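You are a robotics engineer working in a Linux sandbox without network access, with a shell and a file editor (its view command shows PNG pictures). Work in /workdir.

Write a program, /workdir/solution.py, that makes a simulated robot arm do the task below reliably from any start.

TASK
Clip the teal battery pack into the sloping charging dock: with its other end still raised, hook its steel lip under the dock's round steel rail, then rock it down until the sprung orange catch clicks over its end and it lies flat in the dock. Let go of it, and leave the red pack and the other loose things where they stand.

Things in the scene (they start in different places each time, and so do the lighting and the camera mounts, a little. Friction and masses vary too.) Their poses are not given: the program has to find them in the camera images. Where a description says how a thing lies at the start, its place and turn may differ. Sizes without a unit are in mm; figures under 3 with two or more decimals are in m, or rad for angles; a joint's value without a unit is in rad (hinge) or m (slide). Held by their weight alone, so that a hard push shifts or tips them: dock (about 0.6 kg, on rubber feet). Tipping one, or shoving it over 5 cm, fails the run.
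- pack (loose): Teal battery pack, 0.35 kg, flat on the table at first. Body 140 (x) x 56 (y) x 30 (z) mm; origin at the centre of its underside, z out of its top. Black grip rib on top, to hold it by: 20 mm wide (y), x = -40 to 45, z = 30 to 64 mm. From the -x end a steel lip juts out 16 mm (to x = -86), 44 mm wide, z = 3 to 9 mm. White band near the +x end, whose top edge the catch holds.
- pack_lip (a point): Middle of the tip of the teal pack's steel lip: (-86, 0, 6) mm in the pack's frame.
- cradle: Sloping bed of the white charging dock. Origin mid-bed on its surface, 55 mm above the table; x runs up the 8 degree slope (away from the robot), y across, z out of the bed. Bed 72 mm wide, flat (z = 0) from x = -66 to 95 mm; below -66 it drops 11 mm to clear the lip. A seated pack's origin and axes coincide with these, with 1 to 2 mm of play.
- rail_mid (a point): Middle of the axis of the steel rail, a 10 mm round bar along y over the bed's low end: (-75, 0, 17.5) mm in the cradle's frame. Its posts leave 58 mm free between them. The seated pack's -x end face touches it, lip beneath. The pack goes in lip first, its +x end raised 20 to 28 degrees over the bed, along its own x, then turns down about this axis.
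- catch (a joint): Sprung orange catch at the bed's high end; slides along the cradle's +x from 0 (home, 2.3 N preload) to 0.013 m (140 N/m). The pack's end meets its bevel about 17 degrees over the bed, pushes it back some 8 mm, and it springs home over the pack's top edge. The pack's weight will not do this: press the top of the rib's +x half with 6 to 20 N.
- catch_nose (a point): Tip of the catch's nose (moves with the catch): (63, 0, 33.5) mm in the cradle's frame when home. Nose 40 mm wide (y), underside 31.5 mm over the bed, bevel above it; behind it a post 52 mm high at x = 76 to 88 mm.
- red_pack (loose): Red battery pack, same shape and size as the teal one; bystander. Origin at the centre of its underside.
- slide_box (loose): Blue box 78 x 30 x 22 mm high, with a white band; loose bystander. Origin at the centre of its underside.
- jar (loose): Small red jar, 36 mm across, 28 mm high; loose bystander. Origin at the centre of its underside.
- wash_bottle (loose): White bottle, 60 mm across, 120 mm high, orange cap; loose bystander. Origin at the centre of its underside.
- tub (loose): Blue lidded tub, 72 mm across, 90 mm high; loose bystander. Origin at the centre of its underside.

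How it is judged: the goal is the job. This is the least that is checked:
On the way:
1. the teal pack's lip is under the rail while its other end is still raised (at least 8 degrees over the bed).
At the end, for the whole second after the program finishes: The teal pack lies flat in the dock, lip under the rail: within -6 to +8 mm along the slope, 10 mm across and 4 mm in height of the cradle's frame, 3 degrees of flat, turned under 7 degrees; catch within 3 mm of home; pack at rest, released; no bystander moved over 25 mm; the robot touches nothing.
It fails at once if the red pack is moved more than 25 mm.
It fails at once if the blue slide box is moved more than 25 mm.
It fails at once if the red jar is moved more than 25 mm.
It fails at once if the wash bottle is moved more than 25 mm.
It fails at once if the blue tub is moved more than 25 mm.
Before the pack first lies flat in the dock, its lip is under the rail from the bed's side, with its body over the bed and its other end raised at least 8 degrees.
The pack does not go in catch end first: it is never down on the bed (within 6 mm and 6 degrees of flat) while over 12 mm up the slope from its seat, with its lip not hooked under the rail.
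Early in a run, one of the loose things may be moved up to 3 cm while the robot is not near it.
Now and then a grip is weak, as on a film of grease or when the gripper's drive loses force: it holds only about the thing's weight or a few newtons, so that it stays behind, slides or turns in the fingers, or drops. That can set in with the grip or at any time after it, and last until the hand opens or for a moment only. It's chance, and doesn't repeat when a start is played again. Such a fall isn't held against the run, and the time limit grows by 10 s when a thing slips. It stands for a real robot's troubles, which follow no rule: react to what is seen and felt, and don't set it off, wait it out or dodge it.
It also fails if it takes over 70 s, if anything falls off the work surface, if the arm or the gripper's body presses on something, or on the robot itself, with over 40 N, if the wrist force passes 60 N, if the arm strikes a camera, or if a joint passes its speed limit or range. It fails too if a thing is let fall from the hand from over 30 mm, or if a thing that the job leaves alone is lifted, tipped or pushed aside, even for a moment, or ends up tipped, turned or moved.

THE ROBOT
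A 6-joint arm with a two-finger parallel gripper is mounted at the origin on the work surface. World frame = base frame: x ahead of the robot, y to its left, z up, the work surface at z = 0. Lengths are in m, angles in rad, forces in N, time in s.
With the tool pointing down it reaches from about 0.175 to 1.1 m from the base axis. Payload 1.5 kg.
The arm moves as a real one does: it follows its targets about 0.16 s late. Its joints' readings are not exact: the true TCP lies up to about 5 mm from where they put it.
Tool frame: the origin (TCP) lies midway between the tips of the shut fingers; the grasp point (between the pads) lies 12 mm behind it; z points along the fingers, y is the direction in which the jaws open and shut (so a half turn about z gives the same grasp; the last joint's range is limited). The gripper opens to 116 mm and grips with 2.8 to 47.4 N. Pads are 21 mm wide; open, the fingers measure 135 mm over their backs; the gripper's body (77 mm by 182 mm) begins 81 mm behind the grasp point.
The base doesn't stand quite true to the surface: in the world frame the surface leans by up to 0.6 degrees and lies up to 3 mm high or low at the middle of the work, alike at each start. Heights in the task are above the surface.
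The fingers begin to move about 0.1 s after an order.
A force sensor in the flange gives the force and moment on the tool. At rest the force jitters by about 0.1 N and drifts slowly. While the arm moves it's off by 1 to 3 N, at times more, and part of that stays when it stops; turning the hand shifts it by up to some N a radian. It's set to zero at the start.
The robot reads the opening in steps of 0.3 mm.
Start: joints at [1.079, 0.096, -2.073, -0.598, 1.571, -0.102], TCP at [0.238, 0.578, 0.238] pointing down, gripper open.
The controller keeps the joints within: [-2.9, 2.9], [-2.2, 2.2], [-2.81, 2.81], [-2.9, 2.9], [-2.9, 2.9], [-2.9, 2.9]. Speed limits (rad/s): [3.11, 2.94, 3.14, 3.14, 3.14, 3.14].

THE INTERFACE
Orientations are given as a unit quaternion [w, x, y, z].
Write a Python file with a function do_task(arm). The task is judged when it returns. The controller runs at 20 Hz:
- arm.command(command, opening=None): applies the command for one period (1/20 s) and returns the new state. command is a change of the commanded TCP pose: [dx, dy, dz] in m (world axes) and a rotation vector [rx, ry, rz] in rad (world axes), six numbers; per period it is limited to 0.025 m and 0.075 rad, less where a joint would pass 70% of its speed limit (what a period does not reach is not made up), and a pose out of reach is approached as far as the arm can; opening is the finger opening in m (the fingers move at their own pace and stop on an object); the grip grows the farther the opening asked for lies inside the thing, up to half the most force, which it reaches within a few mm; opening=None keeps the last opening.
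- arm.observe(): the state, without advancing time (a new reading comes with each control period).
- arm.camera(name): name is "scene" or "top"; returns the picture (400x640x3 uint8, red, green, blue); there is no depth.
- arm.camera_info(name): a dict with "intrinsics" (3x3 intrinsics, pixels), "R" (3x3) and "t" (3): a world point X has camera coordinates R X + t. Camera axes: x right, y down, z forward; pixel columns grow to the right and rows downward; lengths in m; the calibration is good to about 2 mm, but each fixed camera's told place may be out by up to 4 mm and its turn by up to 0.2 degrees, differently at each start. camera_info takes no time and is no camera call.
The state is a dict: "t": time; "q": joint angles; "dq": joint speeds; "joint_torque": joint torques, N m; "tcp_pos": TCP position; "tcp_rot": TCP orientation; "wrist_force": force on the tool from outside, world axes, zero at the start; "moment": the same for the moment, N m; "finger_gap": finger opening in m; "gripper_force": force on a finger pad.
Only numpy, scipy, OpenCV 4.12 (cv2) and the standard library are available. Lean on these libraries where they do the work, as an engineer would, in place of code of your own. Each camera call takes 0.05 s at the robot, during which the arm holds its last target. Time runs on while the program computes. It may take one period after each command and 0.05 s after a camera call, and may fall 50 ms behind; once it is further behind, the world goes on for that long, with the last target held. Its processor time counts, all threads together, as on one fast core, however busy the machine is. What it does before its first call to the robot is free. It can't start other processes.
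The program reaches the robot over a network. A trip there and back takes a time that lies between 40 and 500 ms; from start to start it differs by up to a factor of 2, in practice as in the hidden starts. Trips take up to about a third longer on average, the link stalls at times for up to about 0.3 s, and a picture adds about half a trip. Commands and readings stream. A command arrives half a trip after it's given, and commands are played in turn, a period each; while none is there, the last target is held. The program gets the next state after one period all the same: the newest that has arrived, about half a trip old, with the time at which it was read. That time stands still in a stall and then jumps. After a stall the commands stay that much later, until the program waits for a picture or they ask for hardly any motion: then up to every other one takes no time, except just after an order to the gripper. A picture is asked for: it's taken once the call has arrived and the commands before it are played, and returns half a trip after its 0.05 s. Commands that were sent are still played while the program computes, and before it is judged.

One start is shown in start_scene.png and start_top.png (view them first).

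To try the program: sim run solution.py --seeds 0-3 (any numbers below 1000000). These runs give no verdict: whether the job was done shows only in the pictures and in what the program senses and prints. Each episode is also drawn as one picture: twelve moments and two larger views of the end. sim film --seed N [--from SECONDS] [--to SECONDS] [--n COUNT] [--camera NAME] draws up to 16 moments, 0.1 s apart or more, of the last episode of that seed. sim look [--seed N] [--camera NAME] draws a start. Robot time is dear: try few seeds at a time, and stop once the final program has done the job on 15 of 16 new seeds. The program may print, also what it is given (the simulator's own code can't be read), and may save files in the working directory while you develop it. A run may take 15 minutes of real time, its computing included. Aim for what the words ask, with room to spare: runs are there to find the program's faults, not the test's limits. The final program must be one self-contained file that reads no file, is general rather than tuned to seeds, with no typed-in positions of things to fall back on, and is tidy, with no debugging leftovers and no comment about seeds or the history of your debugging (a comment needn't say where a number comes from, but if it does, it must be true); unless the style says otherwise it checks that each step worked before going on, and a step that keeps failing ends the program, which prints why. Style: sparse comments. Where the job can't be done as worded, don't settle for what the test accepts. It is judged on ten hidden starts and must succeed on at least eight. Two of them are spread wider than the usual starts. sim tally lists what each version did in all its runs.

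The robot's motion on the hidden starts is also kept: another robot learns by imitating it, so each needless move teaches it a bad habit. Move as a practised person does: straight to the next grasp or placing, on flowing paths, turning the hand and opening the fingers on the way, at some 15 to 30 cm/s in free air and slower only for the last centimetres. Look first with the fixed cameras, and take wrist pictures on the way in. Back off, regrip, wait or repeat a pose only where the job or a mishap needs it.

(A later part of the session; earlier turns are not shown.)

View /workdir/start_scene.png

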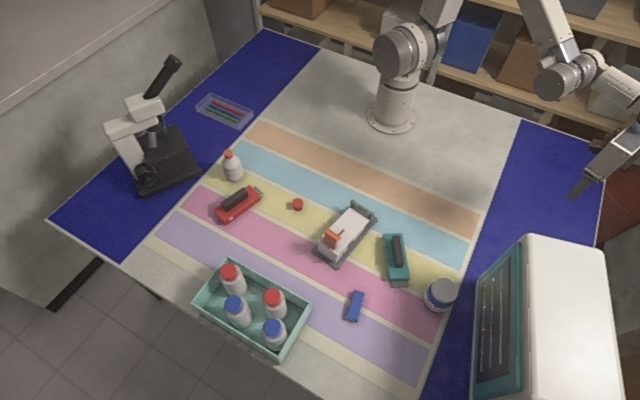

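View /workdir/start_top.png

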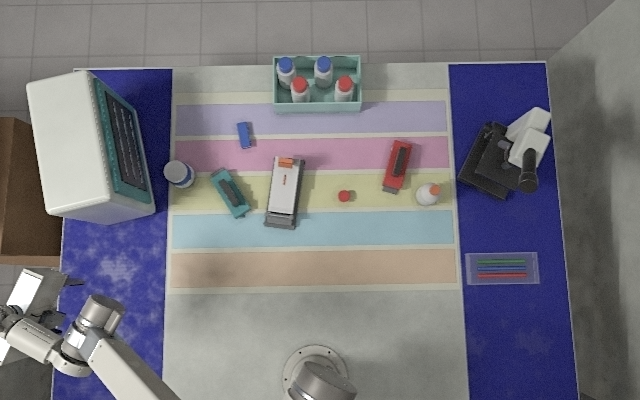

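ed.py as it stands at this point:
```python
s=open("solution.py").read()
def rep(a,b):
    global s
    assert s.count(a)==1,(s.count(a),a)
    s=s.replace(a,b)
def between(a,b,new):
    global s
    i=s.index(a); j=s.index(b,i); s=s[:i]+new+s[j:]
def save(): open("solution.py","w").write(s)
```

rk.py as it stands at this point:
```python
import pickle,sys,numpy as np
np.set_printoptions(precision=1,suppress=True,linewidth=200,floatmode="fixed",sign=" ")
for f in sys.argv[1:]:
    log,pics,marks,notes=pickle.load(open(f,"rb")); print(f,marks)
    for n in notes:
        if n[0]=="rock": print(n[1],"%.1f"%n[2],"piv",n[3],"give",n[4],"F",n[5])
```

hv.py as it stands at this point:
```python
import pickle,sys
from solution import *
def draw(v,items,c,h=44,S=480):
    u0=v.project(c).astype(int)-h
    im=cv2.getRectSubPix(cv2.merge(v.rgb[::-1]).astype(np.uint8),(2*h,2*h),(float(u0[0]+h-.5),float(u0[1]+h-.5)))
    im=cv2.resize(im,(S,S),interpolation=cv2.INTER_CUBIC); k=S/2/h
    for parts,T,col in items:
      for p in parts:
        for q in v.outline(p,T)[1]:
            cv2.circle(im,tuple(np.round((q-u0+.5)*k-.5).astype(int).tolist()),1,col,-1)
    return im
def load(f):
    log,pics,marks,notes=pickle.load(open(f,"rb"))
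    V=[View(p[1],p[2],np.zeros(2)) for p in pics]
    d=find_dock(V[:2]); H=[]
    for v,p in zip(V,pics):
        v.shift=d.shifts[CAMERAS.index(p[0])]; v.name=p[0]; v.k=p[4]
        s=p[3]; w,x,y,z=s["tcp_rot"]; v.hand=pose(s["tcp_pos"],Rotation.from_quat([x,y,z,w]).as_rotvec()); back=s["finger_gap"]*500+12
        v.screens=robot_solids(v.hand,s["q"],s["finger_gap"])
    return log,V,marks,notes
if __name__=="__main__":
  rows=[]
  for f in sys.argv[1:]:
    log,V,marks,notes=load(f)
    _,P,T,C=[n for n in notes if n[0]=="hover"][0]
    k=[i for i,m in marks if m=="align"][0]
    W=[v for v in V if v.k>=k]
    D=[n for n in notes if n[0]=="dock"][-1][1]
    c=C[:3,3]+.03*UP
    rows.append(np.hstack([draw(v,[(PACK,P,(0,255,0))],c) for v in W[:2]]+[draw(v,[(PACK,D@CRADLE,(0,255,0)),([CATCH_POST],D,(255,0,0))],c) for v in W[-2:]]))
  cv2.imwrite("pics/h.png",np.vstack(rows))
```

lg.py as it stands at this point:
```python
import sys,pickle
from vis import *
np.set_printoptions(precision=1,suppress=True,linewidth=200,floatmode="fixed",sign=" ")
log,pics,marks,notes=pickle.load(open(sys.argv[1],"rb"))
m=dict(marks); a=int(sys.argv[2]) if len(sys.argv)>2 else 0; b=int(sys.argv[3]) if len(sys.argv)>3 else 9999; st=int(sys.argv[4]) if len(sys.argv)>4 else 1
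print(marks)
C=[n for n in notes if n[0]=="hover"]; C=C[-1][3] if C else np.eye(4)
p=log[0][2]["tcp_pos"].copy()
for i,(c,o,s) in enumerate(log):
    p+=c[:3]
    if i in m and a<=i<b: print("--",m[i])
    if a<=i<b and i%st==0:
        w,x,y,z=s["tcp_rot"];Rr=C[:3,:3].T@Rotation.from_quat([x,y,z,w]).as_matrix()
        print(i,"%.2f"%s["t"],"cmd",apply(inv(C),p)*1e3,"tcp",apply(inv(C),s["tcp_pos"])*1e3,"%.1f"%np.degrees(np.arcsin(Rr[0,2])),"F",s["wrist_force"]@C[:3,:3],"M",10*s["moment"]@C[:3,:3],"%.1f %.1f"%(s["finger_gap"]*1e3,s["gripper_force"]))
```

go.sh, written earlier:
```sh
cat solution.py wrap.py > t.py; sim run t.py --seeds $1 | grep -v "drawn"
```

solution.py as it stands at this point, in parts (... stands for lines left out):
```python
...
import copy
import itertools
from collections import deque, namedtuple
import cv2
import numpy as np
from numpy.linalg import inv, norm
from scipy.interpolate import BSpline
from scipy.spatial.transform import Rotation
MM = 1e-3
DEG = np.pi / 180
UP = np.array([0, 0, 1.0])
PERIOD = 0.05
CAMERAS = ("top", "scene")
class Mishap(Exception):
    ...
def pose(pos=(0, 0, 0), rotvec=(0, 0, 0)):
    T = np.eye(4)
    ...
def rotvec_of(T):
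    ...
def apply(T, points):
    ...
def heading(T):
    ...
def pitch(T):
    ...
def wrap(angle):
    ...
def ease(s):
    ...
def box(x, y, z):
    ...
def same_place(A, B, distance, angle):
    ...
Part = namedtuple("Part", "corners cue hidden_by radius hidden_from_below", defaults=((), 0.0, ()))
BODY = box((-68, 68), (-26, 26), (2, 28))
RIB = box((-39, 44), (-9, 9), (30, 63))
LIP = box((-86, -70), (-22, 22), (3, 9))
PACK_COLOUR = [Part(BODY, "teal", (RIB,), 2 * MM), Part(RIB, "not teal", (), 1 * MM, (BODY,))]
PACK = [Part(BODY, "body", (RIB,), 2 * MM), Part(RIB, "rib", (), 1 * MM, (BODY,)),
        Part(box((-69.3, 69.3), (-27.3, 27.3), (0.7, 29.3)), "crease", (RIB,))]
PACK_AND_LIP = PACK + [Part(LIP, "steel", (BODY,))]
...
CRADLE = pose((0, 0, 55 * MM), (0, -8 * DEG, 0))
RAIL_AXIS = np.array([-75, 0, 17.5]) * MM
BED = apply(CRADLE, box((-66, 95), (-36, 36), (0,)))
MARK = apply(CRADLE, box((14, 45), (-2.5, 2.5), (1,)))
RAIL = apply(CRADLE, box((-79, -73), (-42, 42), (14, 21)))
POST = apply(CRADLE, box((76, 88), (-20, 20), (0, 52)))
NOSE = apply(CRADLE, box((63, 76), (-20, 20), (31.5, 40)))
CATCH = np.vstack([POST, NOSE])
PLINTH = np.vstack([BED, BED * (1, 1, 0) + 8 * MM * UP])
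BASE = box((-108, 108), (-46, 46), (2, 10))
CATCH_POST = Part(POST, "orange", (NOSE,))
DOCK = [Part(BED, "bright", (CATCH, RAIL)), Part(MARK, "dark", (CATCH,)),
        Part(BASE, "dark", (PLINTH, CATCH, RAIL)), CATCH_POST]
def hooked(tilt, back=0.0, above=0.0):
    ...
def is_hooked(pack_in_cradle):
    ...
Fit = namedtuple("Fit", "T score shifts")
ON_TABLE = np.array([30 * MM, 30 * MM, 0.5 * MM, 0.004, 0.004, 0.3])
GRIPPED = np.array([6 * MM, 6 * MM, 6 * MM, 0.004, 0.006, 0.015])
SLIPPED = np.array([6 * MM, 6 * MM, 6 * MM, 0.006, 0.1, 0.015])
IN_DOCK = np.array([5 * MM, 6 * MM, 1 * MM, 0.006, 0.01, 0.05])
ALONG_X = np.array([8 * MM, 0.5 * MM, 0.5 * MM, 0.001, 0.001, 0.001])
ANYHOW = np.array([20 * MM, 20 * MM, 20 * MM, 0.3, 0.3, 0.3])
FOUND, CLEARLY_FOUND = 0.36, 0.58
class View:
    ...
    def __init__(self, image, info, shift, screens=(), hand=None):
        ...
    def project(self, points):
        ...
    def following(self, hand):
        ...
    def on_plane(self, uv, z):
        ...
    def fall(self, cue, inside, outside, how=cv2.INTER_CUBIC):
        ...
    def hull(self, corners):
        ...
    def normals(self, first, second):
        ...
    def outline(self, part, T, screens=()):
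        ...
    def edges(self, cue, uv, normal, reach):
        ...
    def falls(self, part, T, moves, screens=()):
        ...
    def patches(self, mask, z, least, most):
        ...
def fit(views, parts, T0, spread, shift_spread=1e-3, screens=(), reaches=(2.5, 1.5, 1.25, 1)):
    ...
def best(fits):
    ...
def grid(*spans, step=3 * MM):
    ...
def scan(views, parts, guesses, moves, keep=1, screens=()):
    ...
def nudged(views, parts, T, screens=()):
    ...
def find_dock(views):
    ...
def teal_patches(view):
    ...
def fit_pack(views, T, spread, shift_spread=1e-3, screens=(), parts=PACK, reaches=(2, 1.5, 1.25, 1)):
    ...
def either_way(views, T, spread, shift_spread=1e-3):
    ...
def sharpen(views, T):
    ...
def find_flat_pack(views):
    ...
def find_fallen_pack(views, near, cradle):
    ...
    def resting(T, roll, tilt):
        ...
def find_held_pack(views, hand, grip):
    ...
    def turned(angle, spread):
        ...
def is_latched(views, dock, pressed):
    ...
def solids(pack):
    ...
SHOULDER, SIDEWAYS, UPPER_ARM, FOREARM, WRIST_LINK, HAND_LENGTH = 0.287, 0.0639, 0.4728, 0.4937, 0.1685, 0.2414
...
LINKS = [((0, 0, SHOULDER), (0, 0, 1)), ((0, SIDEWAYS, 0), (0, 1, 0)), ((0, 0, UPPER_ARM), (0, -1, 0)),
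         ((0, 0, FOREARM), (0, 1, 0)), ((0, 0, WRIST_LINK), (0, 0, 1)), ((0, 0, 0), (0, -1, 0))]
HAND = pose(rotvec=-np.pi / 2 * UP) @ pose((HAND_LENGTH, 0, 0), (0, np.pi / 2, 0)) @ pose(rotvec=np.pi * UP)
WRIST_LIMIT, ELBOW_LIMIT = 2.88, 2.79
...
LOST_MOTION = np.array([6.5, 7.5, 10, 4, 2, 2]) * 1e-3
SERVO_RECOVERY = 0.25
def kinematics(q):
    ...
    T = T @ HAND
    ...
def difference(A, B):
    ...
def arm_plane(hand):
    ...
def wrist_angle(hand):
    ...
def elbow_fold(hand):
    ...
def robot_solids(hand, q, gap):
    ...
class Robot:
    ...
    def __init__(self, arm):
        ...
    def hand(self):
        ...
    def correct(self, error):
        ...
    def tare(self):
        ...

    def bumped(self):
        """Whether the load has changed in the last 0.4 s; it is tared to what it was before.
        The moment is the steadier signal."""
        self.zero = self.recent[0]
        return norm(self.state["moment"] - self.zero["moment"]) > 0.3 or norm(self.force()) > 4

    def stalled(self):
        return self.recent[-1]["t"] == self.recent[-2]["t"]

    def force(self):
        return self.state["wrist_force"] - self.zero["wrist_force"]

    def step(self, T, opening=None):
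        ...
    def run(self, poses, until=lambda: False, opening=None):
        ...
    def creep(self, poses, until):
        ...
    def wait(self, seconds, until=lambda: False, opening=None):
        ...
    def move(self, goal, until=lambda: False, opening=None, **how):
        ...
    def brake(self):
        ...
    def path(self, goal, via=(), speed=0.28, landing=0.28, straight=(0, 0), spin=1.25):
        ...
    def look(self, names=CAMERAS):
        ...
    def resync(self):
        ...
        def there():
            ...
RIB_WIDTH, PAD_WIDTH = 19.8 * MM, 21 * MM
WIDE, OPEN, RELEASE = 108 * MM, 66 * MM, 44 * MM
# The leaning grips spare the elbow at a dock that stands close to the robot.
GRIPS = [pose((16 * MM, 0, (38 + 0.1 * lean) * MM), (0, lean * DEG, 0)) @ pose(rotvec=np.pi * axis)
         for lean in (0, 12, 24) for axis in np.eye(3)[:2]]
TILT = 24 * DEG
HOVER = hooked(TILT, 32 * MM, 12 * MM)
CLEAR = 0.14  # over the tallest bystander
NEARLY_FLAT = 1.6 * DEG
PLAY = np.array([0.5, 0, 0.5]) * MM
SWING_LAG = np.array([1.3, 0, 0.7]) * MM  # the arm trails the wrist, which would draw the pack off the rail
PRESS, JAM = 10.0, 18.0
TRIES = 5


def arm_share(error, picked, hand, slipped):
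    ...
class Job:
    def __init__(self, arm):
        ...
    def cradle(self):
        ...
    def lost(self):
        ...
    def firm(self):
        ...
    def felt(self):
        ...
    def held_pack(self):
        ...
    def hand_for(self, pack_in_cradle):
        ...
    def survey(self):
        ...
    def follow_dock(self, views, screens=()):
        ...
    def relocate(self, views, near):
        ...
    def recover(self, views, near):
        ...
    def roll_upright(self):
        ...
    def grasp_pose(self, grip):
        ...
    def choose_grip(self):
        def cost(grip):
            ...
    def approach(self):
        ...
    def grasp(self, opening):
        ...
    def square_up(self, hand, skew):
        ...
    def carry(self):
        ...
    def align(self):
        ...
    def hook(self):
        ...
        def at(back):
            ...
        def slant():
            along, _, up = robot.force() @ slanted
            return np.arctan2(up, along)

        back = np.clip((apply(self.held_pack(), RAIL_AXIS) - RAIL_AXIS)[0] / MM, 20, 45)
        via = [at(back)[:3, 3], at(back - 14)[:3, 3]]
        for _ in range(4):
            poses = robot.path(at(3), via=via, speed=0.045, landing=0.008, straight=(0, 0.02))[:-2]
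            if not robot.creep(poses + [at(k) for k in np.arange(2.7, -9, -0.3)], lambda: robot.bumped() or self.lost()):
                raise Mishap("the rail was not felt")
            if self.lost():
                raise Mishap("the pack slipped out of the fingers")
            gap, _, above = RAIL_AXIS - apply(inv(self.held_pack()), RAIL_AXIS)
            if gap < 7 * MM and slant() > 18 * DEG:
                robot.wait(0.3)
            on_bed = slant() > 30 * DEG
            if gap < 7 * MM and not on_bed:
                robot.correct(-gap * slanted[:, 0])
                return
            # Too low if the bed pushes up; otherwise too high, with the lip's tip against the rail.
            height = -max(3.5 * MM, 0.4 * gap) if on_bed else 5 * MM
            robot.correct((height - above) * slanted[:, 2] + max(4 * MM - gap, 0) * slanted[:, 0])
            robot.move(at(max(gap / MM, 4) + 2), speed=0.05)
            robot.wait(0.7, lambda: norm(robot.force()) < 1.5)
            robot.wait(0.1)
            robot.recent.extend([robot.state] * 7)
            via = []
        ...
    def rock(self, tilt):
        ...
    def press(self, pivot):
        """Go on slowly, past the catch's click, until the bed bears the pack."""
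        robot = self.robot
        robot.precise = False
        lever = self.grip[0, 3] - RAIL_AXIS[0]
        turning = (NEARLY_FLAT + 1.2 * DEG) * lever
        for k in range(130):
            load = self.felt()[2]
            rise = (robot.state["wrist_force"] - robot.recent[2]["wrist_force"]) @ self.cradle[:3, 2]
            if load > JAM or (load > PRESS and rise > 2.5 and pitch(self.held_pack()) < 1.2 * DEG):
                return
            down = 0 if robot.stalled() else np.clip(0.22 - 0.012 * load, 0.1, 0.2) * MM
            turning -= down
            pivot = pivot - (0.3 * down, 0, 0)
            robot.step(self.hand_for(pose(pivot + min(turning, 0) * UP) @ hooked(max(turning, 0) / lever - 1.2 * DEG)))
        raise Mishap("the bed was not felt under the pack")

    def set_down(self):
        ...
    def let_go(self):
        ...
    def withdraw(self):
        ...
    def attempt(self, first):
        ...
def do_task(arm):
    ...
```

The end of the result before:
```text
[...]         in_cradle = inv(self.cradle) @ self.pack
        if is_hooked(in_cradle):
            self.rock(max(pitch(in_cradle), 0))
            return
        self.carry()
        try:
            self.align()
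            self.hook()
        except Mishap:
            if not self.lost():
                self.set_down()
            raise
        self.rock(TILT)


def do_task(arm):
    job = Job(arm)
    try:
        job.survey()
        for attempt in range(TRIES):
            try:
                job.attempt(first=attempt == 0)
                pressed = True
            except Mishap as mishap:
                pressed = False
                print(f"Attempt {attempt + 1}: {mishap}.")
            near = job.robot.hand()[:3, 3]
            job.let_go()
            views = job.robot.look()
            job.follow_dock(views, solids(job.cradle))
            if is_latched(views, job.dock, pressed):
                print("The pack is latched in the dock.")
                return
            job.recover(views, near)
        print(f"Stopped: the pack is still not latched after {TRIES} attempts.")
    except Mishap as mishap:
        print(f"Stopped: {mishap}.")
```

```bash
cd /workdir && cat > e9.py <<'E'
from ed import *
rep('''            if not robot.creep(poses + [at(k) for k in np.arange(2.7, -9, -0.3)], lambda: robot.bumped() or self.lost()):
''','''            poses += [at(k) for k in np.arange(2.7, -9, -0.3)]
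            if not robot.creep(poses, lambda: robot.bumped() or self.lost()):
''')
rep("        for k in range(130):","        for _ in range(130):")
rep('''        turning = (NEARLY_FLAT + 1.2 * DEG) * lever
''','''        turning = (NEARLY_FLAT + FLAT) * lever
''')
rep("pitch(self.held_pack()) < 1.2 * DEG","pitch(self.held_pack()) < FLAT")
rep("/ lever - 1.2 * DEG)","/ lever - FLAT)")
rep("NEARLY_FLAT = 1.6 * DEG","FLAT, NEARLY_FLAT = 1.2 * DEG, 1.6 * DEG")
rep("            robot.recent.extend([robot.state] * 7)\n","            robot.forget_bump()\n")
rep('''    def stalled(self):''','''    def forget_bump(self):
        self.recent.extend([self.state] * 7)

    def stalled(self):''')
save()
E
python e9.py; grep -n "DBG\|seed\|arm.mark\|arm.note\|open(" solution.py; awk 'length>120' solution.py; md5sum solution.py; sim run solution.py --seeds 100-103
```

```text
1dc8fbe9bf46d47b2002c7df77315991  solution.py
seed 100: ran (41.7 s, 4.82 s of it while the program computed)
  peaks (forces smoothed over 0.04 s; joint_speed as a share of its limit): {'wrist_N': 48.64, 'joint_speed': 0.45}
  printed:
    Attempt 1: the pack jammed on its way down.
    Attempt 2: the pack jammed on its way down.
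    Attempt 3: the pack jammed on its way down.
    Attempt 4: the pack jammed on its way down.
    Attempt 5: the pack jammed on its way down.
    Stopped: the pack is still not latched after 5 attempts.
seed 101: ran (20.27 s, 0.75 s of it while the program computed)
  peaks (forces smoothed over 0.04 s; joint_speed as a share of its limit): {'wrist_N': 24.7, 'joint_speed': 0.33}
  printed:
    The pack is latched in the dock.
seed 102: ran (19.51 s, 0.73 s of it while the program computed)
  peaks (forces smoothed over 0.04 s; joint_speed as a share of its limit): {'wrist_N': 26.66, 'joint_speed': 0.48}
  printed:
    The pack is latched in the dock.
seed 103: ran (18.38 s, 0.87 s of it while the program computed)
  peaks (forces smoothed over 0.04 s; joint_speed as a share of its limit): {'wrist_N': 24.29, 'joint_speed': 0.29}
  printed:
    The pack is latched in the dock.
seed 100 drawn, picture: /workdir/pics/film_63_100.png
seed 101 drawn, picture: /workdir/pics/film_63_101.png
seed 102 drawn, picture: /workdir/pics/film_63_102.png
seed 103 drawn, picture: /workdir/pics/film_63_103.png
4 run
```

View /workdir/pics/film_63_100.png

```bash
cd /workdir && cp solution.py v1.py && cp dev.py solution.py && python e9.py 2>&1 | tail -1; cp solution.py dev.py; sh go.sh 100; L=$(ls -t logs/*|head -1); python rk.py $L | head -30; python hv.py $L
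```

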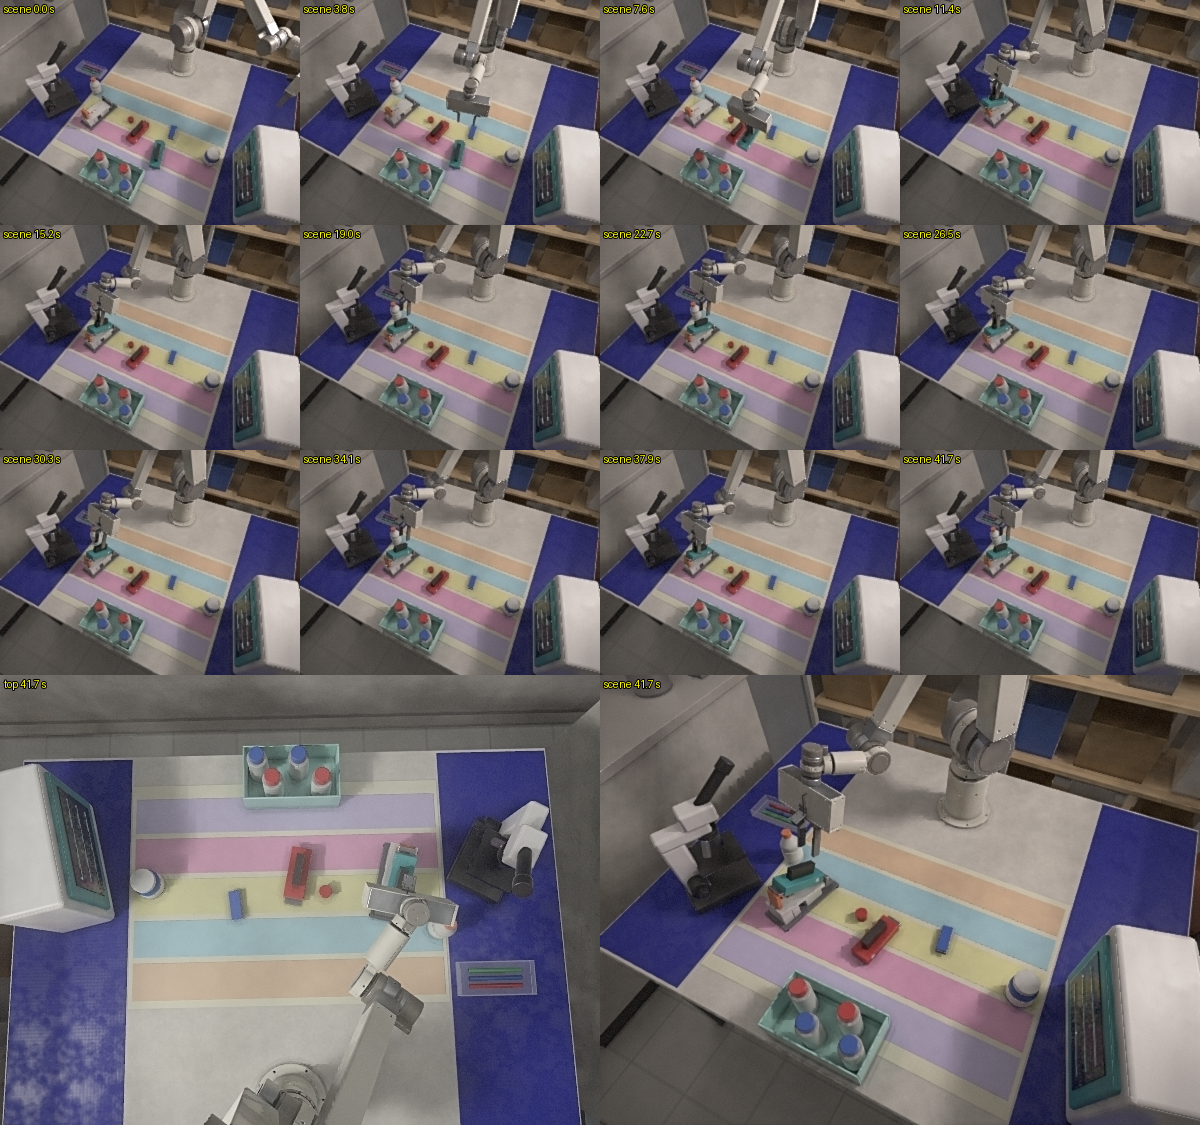

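```text
seed 100: stopped at 37.88 s: the force at the wrist passed 60 N (37.88 s, 4.35 s of it while the program computed)
  peaks (forces smoothed over 0.04 s; joint_speed as a share of its limit): {'wrist_N': 60.1, 'joint_speed': 0.45}
  printed:
    pack [-14.82   0.94  -0.  ] 0.3 0.53
    pack [-9.79 -0.3   0.  ] 0.2 0.61
    pack [ 0.21 -0.45  0.  ] 0.0 0.61
    dock [-20.37   4.03   0.02] -0.1 0.64
    skew 0.0 q6 -0.14
      held scores 0.57 0.60 [-0.    0.37 -0.05]
    dock [0.13 0.27 0.02] 0.5 0.59
    held [ 1.26 -1.88  1.77] [-0.    0.02 -0.16] 0.57 lag [0.18 0.44 0.86] q6 2.77 2.77
    offset [ 0.76 -1.76  1.06]
    touch 1.0 0.8 [ 0.74 -0.19 -0.21] -16
    Attempt 1: the pack jammed on its way down.
    dock [ 6.77 -1.3   0.03] 0.1 0.56
    final [-4.28 -1.88  0.19] [0.   0.01 0.01] 0.23 [0.31 0.57] catch -0.6 0.15
    relocate 0.5846519054987271
    found [ 563.87 -292.84   79.66] [ -4.14 -25.66 -12.22] 0.5846519054987271 [ 1.05  1.84 24.68] [ -1.04 -17.9    0.87]
    skew 0.0 q6 2.75
    Attempt 2: the pack jammed on its way down.
    dock [0.36 1.16 0.03] -0.6 0.60
    final [-4.95 -4.38  0.12] [ 0.   -0.03 -1.85] 0.30 [0.34 0.61] catch 0.2 0.15
    relocate 0.6064080096905384
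    found [ 562.86 -295.25   79.86] [ -5.36 -25.21 -14.62] 0.6064080096905384 [ 0.65 -0.74 24.93] [ -2.46 -17.57  -1.43]
    skew 0.0 q6 2.80
    Attempt 3: the pack jammed on its way down.
    dock [0.11 0.73 0.02] -0.6 0.57
    final [-5.22 -2.34  0.14] [ 0.   -0.07 -3.27] 0.30 [0.34 0.61] catch 0.0 0.14
    relocate 0.6126913624372549
    found [ 563.35 -293.6    80.19] [ -4.55 -25.55 -14.87] 0.6126913624372549 [ 0.8   0.98 25.25] [ -1.64 -17.81  -1.73]
    skew 0.0 q6 2.80
    Attempt 4: the pack jammed on its way down.
    dock [-0.24  1.85  0.01] -1.2 0.60
    final [-4.64 -4.6   0.11] [ 0.   -0.02 -2.22] 0.30 [0.34 0.6 ] catch -0.0 0.15
    relocate 0.6077449902732905
    found [ 563.34 -292.93   80.37] [ -3.25 -25.75 -16.01] 0.6077449902732905 [ 0.91 -0.3  25.4 ] [ -0.05 -17.84  -1.8 ]
    skew 0.0 q6 2.82
1 run
logs/15675_16329.pkl [(0, 'approach'), (59, 'grasp'), (79, 'close'), (90, 'carry'), (158, 'align'), (162, 'hook'), (214, 'rock'), (250, 'press'), (299, 'release')]
3 24.1 piv [-1.0 -0.2  0.3] give [ 0.0  0.0  0.0] F [ 3.5 -0.9  3.2]
6 24.1 piv [-1.3  0.0  0.0] give [ 0.0  0.0  0.0] F [ 3.3 -1.4  2.9]
9 23.4 piv [-2.3  0.1  0.3] give [ 0.0  0.0  0.0] F [ 1.4 -0.9  0.9]
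12 22.4 piv [-1.3  0.2  0.9] give [ 0.0  0.0  0.0] F [-1.2 -0.9 -0.4]
15 20.7 piv [ 0.2  0.2  1.2] give [ 0.1 -0.0 -0.1] F [-0.7 -1.0  0.1]
18 19.2 piv [ 1.3 -0.2  1.4] give [ 0.1 -0.0 -0.2] F [-2.9  0.2  2.4]
21 16.9 piv [ 0.7 -0.4  1.5] give [ 0.0  0.0 -0.3] F [-4.0 -0.1  3.4]
24 14.6 piv [ 0.8 -0.5  1.4] give [-0.0  0.1 -0.4] F [-4.8 -0.6  3.2]
27 11.6 piv [ 2.1 -1.3  1.7] give [-0.1  0.2 -0.5] F [-4.4 -0.4  7.9]
30 9.1 piv [ 1.9 -0.2  1.0] give [-0.3  0.2 -0.6] F [-1.0 -0.3  2.8]
33 6.5 piv [ 2.1 -0.3  1.0] give [-0.5  0.3 -0.7] F [-0.3 -0.3  4.6]
36 4.4 piv [ 2.2 -0.5  1.1] give [-0.7  0.3 -0.7] F [ 0.1  0.2  7.1]
```

```bash
cd /workdir && (cat solution.py wrap.py; echo "TRIES=2") > t.py; sim run t.py --seeds 100 | grep -v drawn; L=$(ls -t logs/*|head -1); python rk.py $L; python hv.py $L; python - <<E
import pickle,os
m=pickle.load(open("$L","rb"))[2]
r=[i for i,n in m if n=="rock"]; e=[i for i,n in m if n=="release"]
for a,b in zip(r,e): os.system(f"python lg.py $L {a+8} {b+8} 1")
E
```

```text
seed 100: ran (26.27 s, 2.85 s of it while the program computed)
  peaks (forces smoothed over 0.04 s; joint_speed as a share of its limit): {'wrist_N': 59.24, 'joint_speed': 0.43}
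  printed:
    pack [-14.82   0.94  -0.  ] 0.3 0.53
    pack [-9.79 -0.3   0.  ] 0.2 0.61
    pack [ 0.21 -0.45  0.  ] 0.0 0.61
    dock [-20.37   4.03   0.02] -0.1 0.64
    skew 0.0 q6 -0.14
      held scores 0.57 0.60 [-0.    0.37 -0.05]
    dock [0.13 0.27 0.02] 0.5 0.59
    held [ 1.26 -1.88  1.77] [-0.    0.02 -0.16] 0.57 lag [0.18 0.44 0.86] q6 2.77 2.77
    offset [ 0.76 -1.76  1.06]
    touch 1.0 0.8 [ 0.74 -0.19 -0.21] -16
    Attempt 1: the pack jammed on its way down.
    dock [ 6.77 -1.3   0.03] 0.1 0.56
    final [-4.28 -1.88  0.19] [0.   0.01 0.01] 0.23 [0.31 0.57] catch -0.6 0.15
    relocate 0.5846519054987271
    found [ 563.87 -292.84   79.66] [ -4.14 -25.66 -12.22] 0.5846519054987271 [ 1.05  1.84 24.68] [ -1.04 -17.9    0.87]
    skew 0.0 q6 2.75
    Attempt 2: the pack jammed on its way down.
    dock [3.17 0.64 0.01] -0.8 0.52
    final [-0.09 -0.45 -0.15] [ 0.   -0.09 -4.45] 0.25 [0.4  0.61] catch 0.1 0.14
    relocate 0.6160432322674688
    found [ 567.54 -291.58   79.99] [ -3.09 -24.97 -17.53] 0.6160432322674688 [ 1.16  3.22 24.99] [ -0.22 -17.04  -3.72]
    Stopped: the pack is still not latched after 2 attempts.
    logs/15845_24056.pkl
1 run
logs/15845_24056.pkl [(0, 'approach'), (53, 'grasp'), (75, 'close'), (85, 'carry'), (170, 'align'), (174, 'hook'), (218, 'rock'), (255, 'release'), (280, 'grasp'), (298, 'close'), (305, 'rock'), (340, 'release')]
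3 24.0 piv [-0.5  0.4  0.7] give [ 0.0  0.0  0.0] F [ 1.2 -0.5  0.7]
6 24.1 piv [-1.0  0.3  0.6] give [ 0.0  0.0  0.0] F [ 3.2 -0.2  1.7]
9 23.6 piv [-1.0  0.3  0.6] give [ 0.0  0.0  0.0] F [ 2.6  0.7  1.9]
12 22.7 piv [-1.5 -0.6  0.0] give [ 0.0  0.0  0.0] F [-1.5 -0.8 -0.7]
15 21.2 piv [ 0.5 -0.1  1.3] give [ 0.1  0.0 -0.0] F [-1.5  0.1 -1.0]
18 19.5 piv [ 0.7  0.3  1.6] give [ 0.0  0.0 -0.2] F [-0.8 -0.2 -0.5]
21 17.0 piv [ 0.2  0.5  1.4] give [ 0.0 -0.0 -0.3] F [-4.0  1.0  5.7]
24 14.4 piv [ 1.5  0.1  2.3] give [-0.1 -0.1 -0.5] F [-3.7  0.1  6.5]
3 17.8 piv [-0.2  0.4  0.9] give [ 0.0  0.0  0.0] F [-4.7 -2.5  3.2]
6 17.9 piv [ 0.6  0.8  0.7] give [ 0.0  0.0  0.0] F [-4.2 -1.5  4.7]
9 17.7 piv [ 1.1  1.4  0.7] give [ 0.0  0.0  0.0] F [-2.3 -2.2  2.9]
12 16.8 piv [ 1.5  1.9  1.3] give [ 0.0  0.0  0.0] F [-5.0  0.3  6.6]
15 15.4 piv [ 2.2  1.3  1.8] give [-0.2 -0.2 -0.1] F [-4.6  3.2 11.0]
18 13.4 piv [ 2.0  1.1  1.6] give [-0.4 -0.3 -0.2] F [-4.1  2.7 11.3]
21 11.5 piv [ 1.7  1.1  1.3] give [-0.5 -0.5 -0.2] F [-4.4  3.4 11.4]
[(0, 'approach'), (53, 'grasp'), (75, 'close'), (85, 'carry'), (170, 'align'), (174, 'hook'), (218, 'rock'), (255, 'release'), (280, 'grasp'), (298, 'close'), (305, 'rock'), (340, 'release')]
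226 14.87 cmd [  1.8   1.8  71.6] tcp [-5.6  1.2 73.2] 23.7 F [-0.5  2.0 -1.8] M [-1.6  7.7  0.1] 19.8 23.7
227 14.91 cmd [  2.2   1.8  70.5] tcp [-5.5  1.0 72.5] 23.3 F [-0.1  1.0 -1.2] M [-4.2  6.1  0.0] 19.8 23.7
228 14.97 cmd [  2.7   1.8  69.4] tcp [-4.4  0.9 72.4] 22.9 F [-0.7  2.1 -2.0] M [-2.7  8.1  0.2] 19.8 23.7
229 15.01 cmd [  3.2   1.8  68.2] tcp [-3.5  0.9 72.5] 22.7 F [-1.0  2.5 -2.2] M [-2.1  7.5  0.3] 19.8 23.7
230 15.06 cmd [  3.8   1.9  67.0] tcp [-2.3  1.2 72.5] 22.3 F [-0.7  3.5 -1.7] M [ 0.5  6.8  0.4] 19.8 23.7
231 15.10 cmd [  4.5   1.9  65.8] tcp [-1.5  1.4 72.4] 21.9 F [-0.7  3.0 -2.3] M [ 0.1  6.9  0.3] 19.8 23.7
232 15.17 cmd [  5.3   1.9  64.5] tcp [-0.3  1.7 71.8] 21.2 F [-0.1  2.2 -1.8] M [ 0.2  6.4  0.3] 19.8 23.7
233 15.21 cmd [  6.0   1.9  63.2] tcp [  0.2   1.8  71.2] 20.7 F [ 0.0  2.4 -2.0] M [ 0.2  6.4  0.3] 19.8 23.7
234 15.27 cmd [  6.7   1.9  61.9] tcp [  0.7   2.0  70.0] 19.9 F [-0.0  2.6 -1.9] M [ 0.2  6.4  0.3] 19.8 23.7
235 15.29 cmd [  7.3   1.9  60.6] tcp [  0.8   2.0  69.4] 19.5 F [-0.2  2.9 -1.7] M [ 0.2  6.3  0.3] 19.8 23.7
236 15.35 cmd [  8.0   1.9  59.2] tcp [  1.3   2.1  68.1] 18.6 F [-0.4  3.2 -1.8] M [ 0.3  6.2  0.3] 19.8 23.7
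237 15.41 cmd [  8.7   1.9  57.9] tcp [  2.1   2.1  66.9] 17.7 F [-3.2  3.8  4.4] M [ 0.7  3.9  0.4] 19.8 23.7
238 15.46 cmd [  9.3   1.8  56.5] tcp [  3.4   1.9  66.5] 17.0 F [-2.9  3.8  5.2] M [ 1.4  3.5  0.9] 19.8 23.7
239 15.50 cmd [  9.9   1.8  55.2] tcp [  4.3   1.9  65.9] 16.3 F [-2.4  3.7  5.0] M [ 1.8  3.9  1.0] 19.8 23.7
240 15.57 cmd [ 10.4   1.8  53.8] tcp [  5.4   1.8  64.3] 15.1 F [-2.9  2.9  5.1] M [ 1.7  4.6  1.0] 19.8 23.7
241 15.62 cmd [ 10.9   1.8  52.5] tcp [  6.8   1.7  63.9] 14.4 F [-4.3  4.0 13.4] M [ 3.7  3.4  1.6] 19.8 23.7
242 15.67 cmd [ 11.3   1.8  51.3] tcp [  8.6   1.5  63.6] 13.7 F [-6.0  4.7 17.5] M [ 5.5  3.6  2.3] 19.8 23.7
243 15.72 cmd [ 11.1   1.9  50.9] tcp [ 10.4   1.3  63.4] 12.9 F [-6.6  5.8 21.7] M [ 7.2  3.8  2.9] 19.8 23.7
244 15.76 cmd [ 11.1   1.9  50.9] tcp [ 11.9   1.1  63.2] 12.3 F [-7.3  5.4 24.8] M [ 8.2  4.3  3.3] 19.8 23.7
245 15.81 cmd [ 11.1   1.9  50.9] tcp [ 13.3   0.7  62.8] 11.5 F [-9.9  6.3 30.0] M [ 8.4  8.8  2.7] 19.8 23.7
246 15.86 cmd [ 11.1   1.9  50.9] tcp [ 14.6   0.4  62.3] 10.8 F [-11.9   6.2  34.1] M [  8.7  11.4   2.1] 19.8 23.7
247 15.88 cmd [ 11.1   1.9  50.9] tcp [ 15.3   0.2  62.1] 10.4 F [-11.9   7.0  35.8] M [  8.9  12.2   1.9] 19.8 23.7
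248 15.97 cmd [ 11.1   1.9  50.9] tcp [17.3 -0.3 61.2] 9.2 F [-12.1   5.5  36.8] M [  8.2  14.0   1.1] 19.8 23.7
249 16.01 cmd [ 11.1   1.9  50.9] tcp [18.2 -0.4 61.0] 8.9 F [-12.2   5.4  37.4] M [  7.9  14.3   0.9] 19.8 23.7
250 16.07 cmd [ 11.1   1.9  50.9] tcp [18.9 -0.6 60.7] 8.5 F [-13.1   4.9  38.7] M [  8.3  15.4   0.8] 19.8 23.7
251 16.10 cmd [ 11.1   1.9  50.9] tcp [19.1 -0.6 60.6] 8.4 F [-13.2   5.6  40.5] M [  8.9  16.1   0.8] 19.8 23.7
252 16.17 cmd [ 11.1   1.9  50.9] tcp [19.2 -0.7 60.5] 8.3 F [-14.1   6.5  42.9] M [  9.9  16.9   1.0] 19.8 23.7
253 16.20 cmd [ 11.1   1.9  50.9] tcp [19.2 -0.7 60.4] 8.3 F [-13.8   6.8  43.6] M [ 10.2  16.9   1.1] 19.8 23.7
254 16.26 cmd [ 11.1   1.9  50.9] tcp [19.2 -0.7 60.4] 8.3 F [-13.6   7.1  44.3] M [ 10.7  16.8   1.2] 19.8 23.7
-- release
255 16.31 cmd [ 10.6   1.8  51.5] tcp [19.2 -0.7 60.4] 8.3 F [-14.3   7.3  45.2] M [ 11.1  17.8   1.2] 19.8 23.7
256 16.37 cmd [ 10.1   1.7  52.3] tcp [19.2 -0.7 60.4] 8.3 F [-14.4   7.7  45.6] M [ 11.4  18.1   1.2] 19.8 23.7
257 16.42 cmd [  9.7   1.7  53.1] tcp [19.2 -0.7 60.4] 8.2 F [-14.5   7.4  45.8] M [ 11.4  18.2   1.2] 19.8 23.7
258 16.46 cmd [  9.5   1.6  52.9] tcp [19.2 -0.7 60.4] 8.2 F [-14.6   7.1  46.0] M [ 11.5  18.2   1.3] 19.8 23.7
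259 16.51 cmd [  9.3   1.6  52.7] tcp [19.2 -0.7 60.4] 8.2 F [-14.6   7.2  45.8] M [ 11.6  18.3   1.3] 19.8 23.7
260 16.56 cmd [  9.1   1.6  52.6] tcp [19.2 -0.7 60.4] 8.2 F [-13.2   7.2  43.1] M [ 10.6  16.1   1.1] 19.8 23.7
261 16.61 cmd [  9.0   1.6  52.5] tcp [17.7 -0.5 59.1] 7.9 F [ 1.0  4.0  1.2] M [ 0.4  2.0  0.2] 20.7 0.0
262 16.65 cmd [  8.9   1.6  52.5] tcp [ 15.3   0.0  57.0] 7.3 F [-6.9  0.9 10.9] M [-2.6 12.1 -0.9] 24.4 7.2
[(0, 'approach'), (53, 'grasp'), (75, 'close'), (85, 'carry'), (170, 'align'), (174, 'hook'), (218, 'rock'), (255, 'release'), (280, 'grasp'), (298, 'close'), (305, 'rock'), (340, 'release')]
313 20.78 cmd [ 14.1   1.5  61.7] tcp [ 12.0   3.2  65.8] 17.7 F [-3.5  2.4  6.7] M [-1.8  6.3  2.1] 19.8 23.7
314 20.83 cmd [ 14.4   1.5  60.6] tcp [ 12.2   2.9  65.6] 17.4 F [-2.8  2.2  6.6] M [-0.8  7.0  2.3] 19.8 23.7
315 20.89 cmd [ 14.7   1.5  59.4] tcp [ 12.7   2.7  65.5] 17.0 F [-4.2  3.3  7.1] M [-0.1  7.1  2.5] 19.8 23.7
316 20.93 cmd [ 15.0   1.5  58.2] tcp [ 13.2   2.5  65.4] 16.8 F [-4.6  3.9  9.0] M [ 1.4  6.5  2.8] 19.8 23.7
317 20.98 cmd [ 15.4   1.4  56.9] tcp [ 13.8   2.0  65.1] 16.4 F [-4.6  5.3 10.1] M [ 5.0  6.0  2.6] 19.8 23.7
318 21.02 cmd [ 15.8   1.4  55.7] tcp [ 14.2   1.6  64.6] 16.0 F [-3.8  6.2 11.5] M [ 6.6  5.3  2.6] 19.8 23.7
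319 21.08 cmd [ 16.3   1.3  54.4] tcp [ 14.7   1.4  63.6] 15.4 F [-3.4  6.0 11.6] M [ 7.4  4.9  2.5] 19.8 23.7
320 21.13 cmd [ 16.7   1.3  53.2] tcp [ 15.2   1.4  62.7] 14.8 F [-3.0  5.9 11.4] M [ 7.6  4.7  2.4] 19.8 23.7
321 21.19 cmd [ 17.2   1.2  52.0] tcp [ 15.6   1.4  61.4] 14.0 F [-3.3  5.7 11.8] M [ 7.7  4.5  2.3] 19.8 23.7
322 21.23 cmd [ 17.6   1.2  50.7] tcp [ 16.0   1.4  60.5] 13.4 F [-3.1  6.1 11.5] M [ 7.8  4.5  2.4] 19.8 23.7
323 21.28 cmd [ 17.9   1.2  49.4] tcp [ 16.4   1.4  59.3] 12.6 F [-2.6  6.6 11.9] M [ 8.0  4.4  2.3] 19.8 23.7
324 21.32 cmd [ 17.9   1.2  47.4] tcp [ 16.7   1.4  58.5] 12.1 F [-3.6  6.5 11.9] M [ 8.2  4.4  2.3] 19.8 23.7
325 21.36 cmd [ 17.6   1.3  44.7] tcp [ 17.1   1.4  57.5] 11.5 F [-2.8  6.8 11.7] M [ 8.2  4.3  2.1] 19.8 23.7
326 21.41 cmd [ 17.1   1.5  41.8] tcp [ 17.6   1.3  56.2] 10.7 F [-3.6  7.1 11.2] M [ 8.2  4.7  1.9] 19.8 23.7
327 21.49 cmd [ 17.3   1.5  40.8] tcp [ 19.5   0.8  55.4] 9.6 F [-5.5  7.2 20.9] M [ 8.4  4.2  3.1] 19.8 32.9
328 21.54 cmd [ 17.3   1.5  40.8] tcp [ 21.1   0.4  55.3] 9.0 F [-6.3  7.5 24.9] M [ 9.4  4.2  3.4] 19.8 36.0
329 21.57 cmd [ 17.3   1.5  40.8] tcp [ 22.2   0.2  55.2] 8.6 F [-6.3  7.7 28.6] M [ 10.0   4.1   3.5] 19.8 37.8
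330 21.62 cmd [ 17.3   1.5  40.8] tcp [23.9 -0.2 55.1] 8.0 F [-7.9  7.6 34.9] M [ 11.1   4.3   3.7] 19.8 40.4
331 21.68 cmd [ 17.3   1.5  40.8] tcp [25.9 -0.7 54.9] 7.4 F [-7.9  7.7 38.5] M [ 11.7   4.8   3.6] 19.8 43.2
332 21.74 cmd [ 17.3   1.5  40.8] tcp [27.6 -1.2 54.7] 6.8 F [-14.9  10.0  49.4] M [ 16.1  18.8   3.8] 19.8 47.6
333 21.78 cmd [ 17.3   1.5  40.8] tcp [28.5 -1.5 54.6] 6.4 F [-15.5   9.1  50.9] M [ 14.4  16.2   2.4] 19.8 49.5
334 21.83 cmd [ 17.3   1.5  40.8] tcp [29.3 -1.8 54.5] 6.0 F [-15.0   8.7  48.7] M [ 13.5  14.9   2.0] 19.8 50.6
335 21.89 cmd [ 17.3   1.5  40.8] tcp [29.8 -2.0 54.4] 5.8 F [-15.2   8.9  50.7] M [ 14.1  15.1   1.9] 19.8 51.4
336 21.93 cmd [ 17.3   1.5  40.8] tcp [29.9 -2.0 54.3] 5.8 F [-16.0   9.0  52.3] M [ 14.9  15.9   1.9] 19.8 51.7
337 21.97 cmd [ 17.3   1.5  40.8] tcp [30.0 -2.0 54.3] 5.7 F [-16.3   9.0  53.2] M [ 15.4  16.0   1.9] 19.8 51.8
338 22.03 cmd [ 17.3   1.5  40.8] tcp [30.0 -2.1 54.3] 5.7 F [-16.4   9.1  54.2] M [ 15.8  16.0   2.0] 19.8 51.9
339 22.08 cmd [ 17.3   1.5  40.8] tcp [30.0 -2.1 54.3] 5.7 F [-16.8   9.6  55.0] M [ 16.5  17.0   2.0] 19.8 52.1
-- release
340 22.14 cmd [ 17.5   1.1  42.5] tcp [30.0 -2.1 54.3] 5.6 F [-16.6   9.6  55.4] M [ 16.8  17.5   2.0] 19.8 52.1
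341 22.18 cmd [ 17.6   0.9  44.0] tcp [30.0 -2.1 54.3] 5.6 F [-16.6   9.8  55.4] M [ 16.8  17.6   2.0] 19.8 52.1
342 22.24 cmd [ 17.7   0.7  45.4] tcp [30.0 -2.1 54.3] 5.6 F [-17.1   9.7  55.9] M [ 16.9  17.5   2.0] 19.8 52.2
343 22.27 cmd [ 17.9   0.5  45.7] tcp [30.0 -2.1 54.3] 5.6 F [-17.0   9.8  56.0] M [ 17.0  17.6   2.0] 19.8 52.2
344 22.33 cmd [ 18.0   0.3  46.0] tcp [30.0 -2.1 54.3] 5.6 F [-16.9   9.9  56.0] M [ 17.0  17.6   1.9] 19.8 52.2
345 22.38 cmd [ 18.0   0.2  46.2] tcp [30.0 -2.1 54.3] 5.6 F [-16.6   9.6  56.4] M [ 16.7  17.0   2.0] 19.8 52.2
346 22.43 cmd [ 18.1   0.1  46.4] tcp [30.0 -2.6 54.3] 5.6 F [-12.9   5.5  55.5] M [  6.7  14.6   0.6] 21.6 28.3
347 22.48 cmd [ 18.2   0.1  46.6] tcp [29.8 -4.2 54.6] 5.5 F [-8.9 -4.5 44.5] M [-14.9   8.8  -1.9] 26.6 22.3
```

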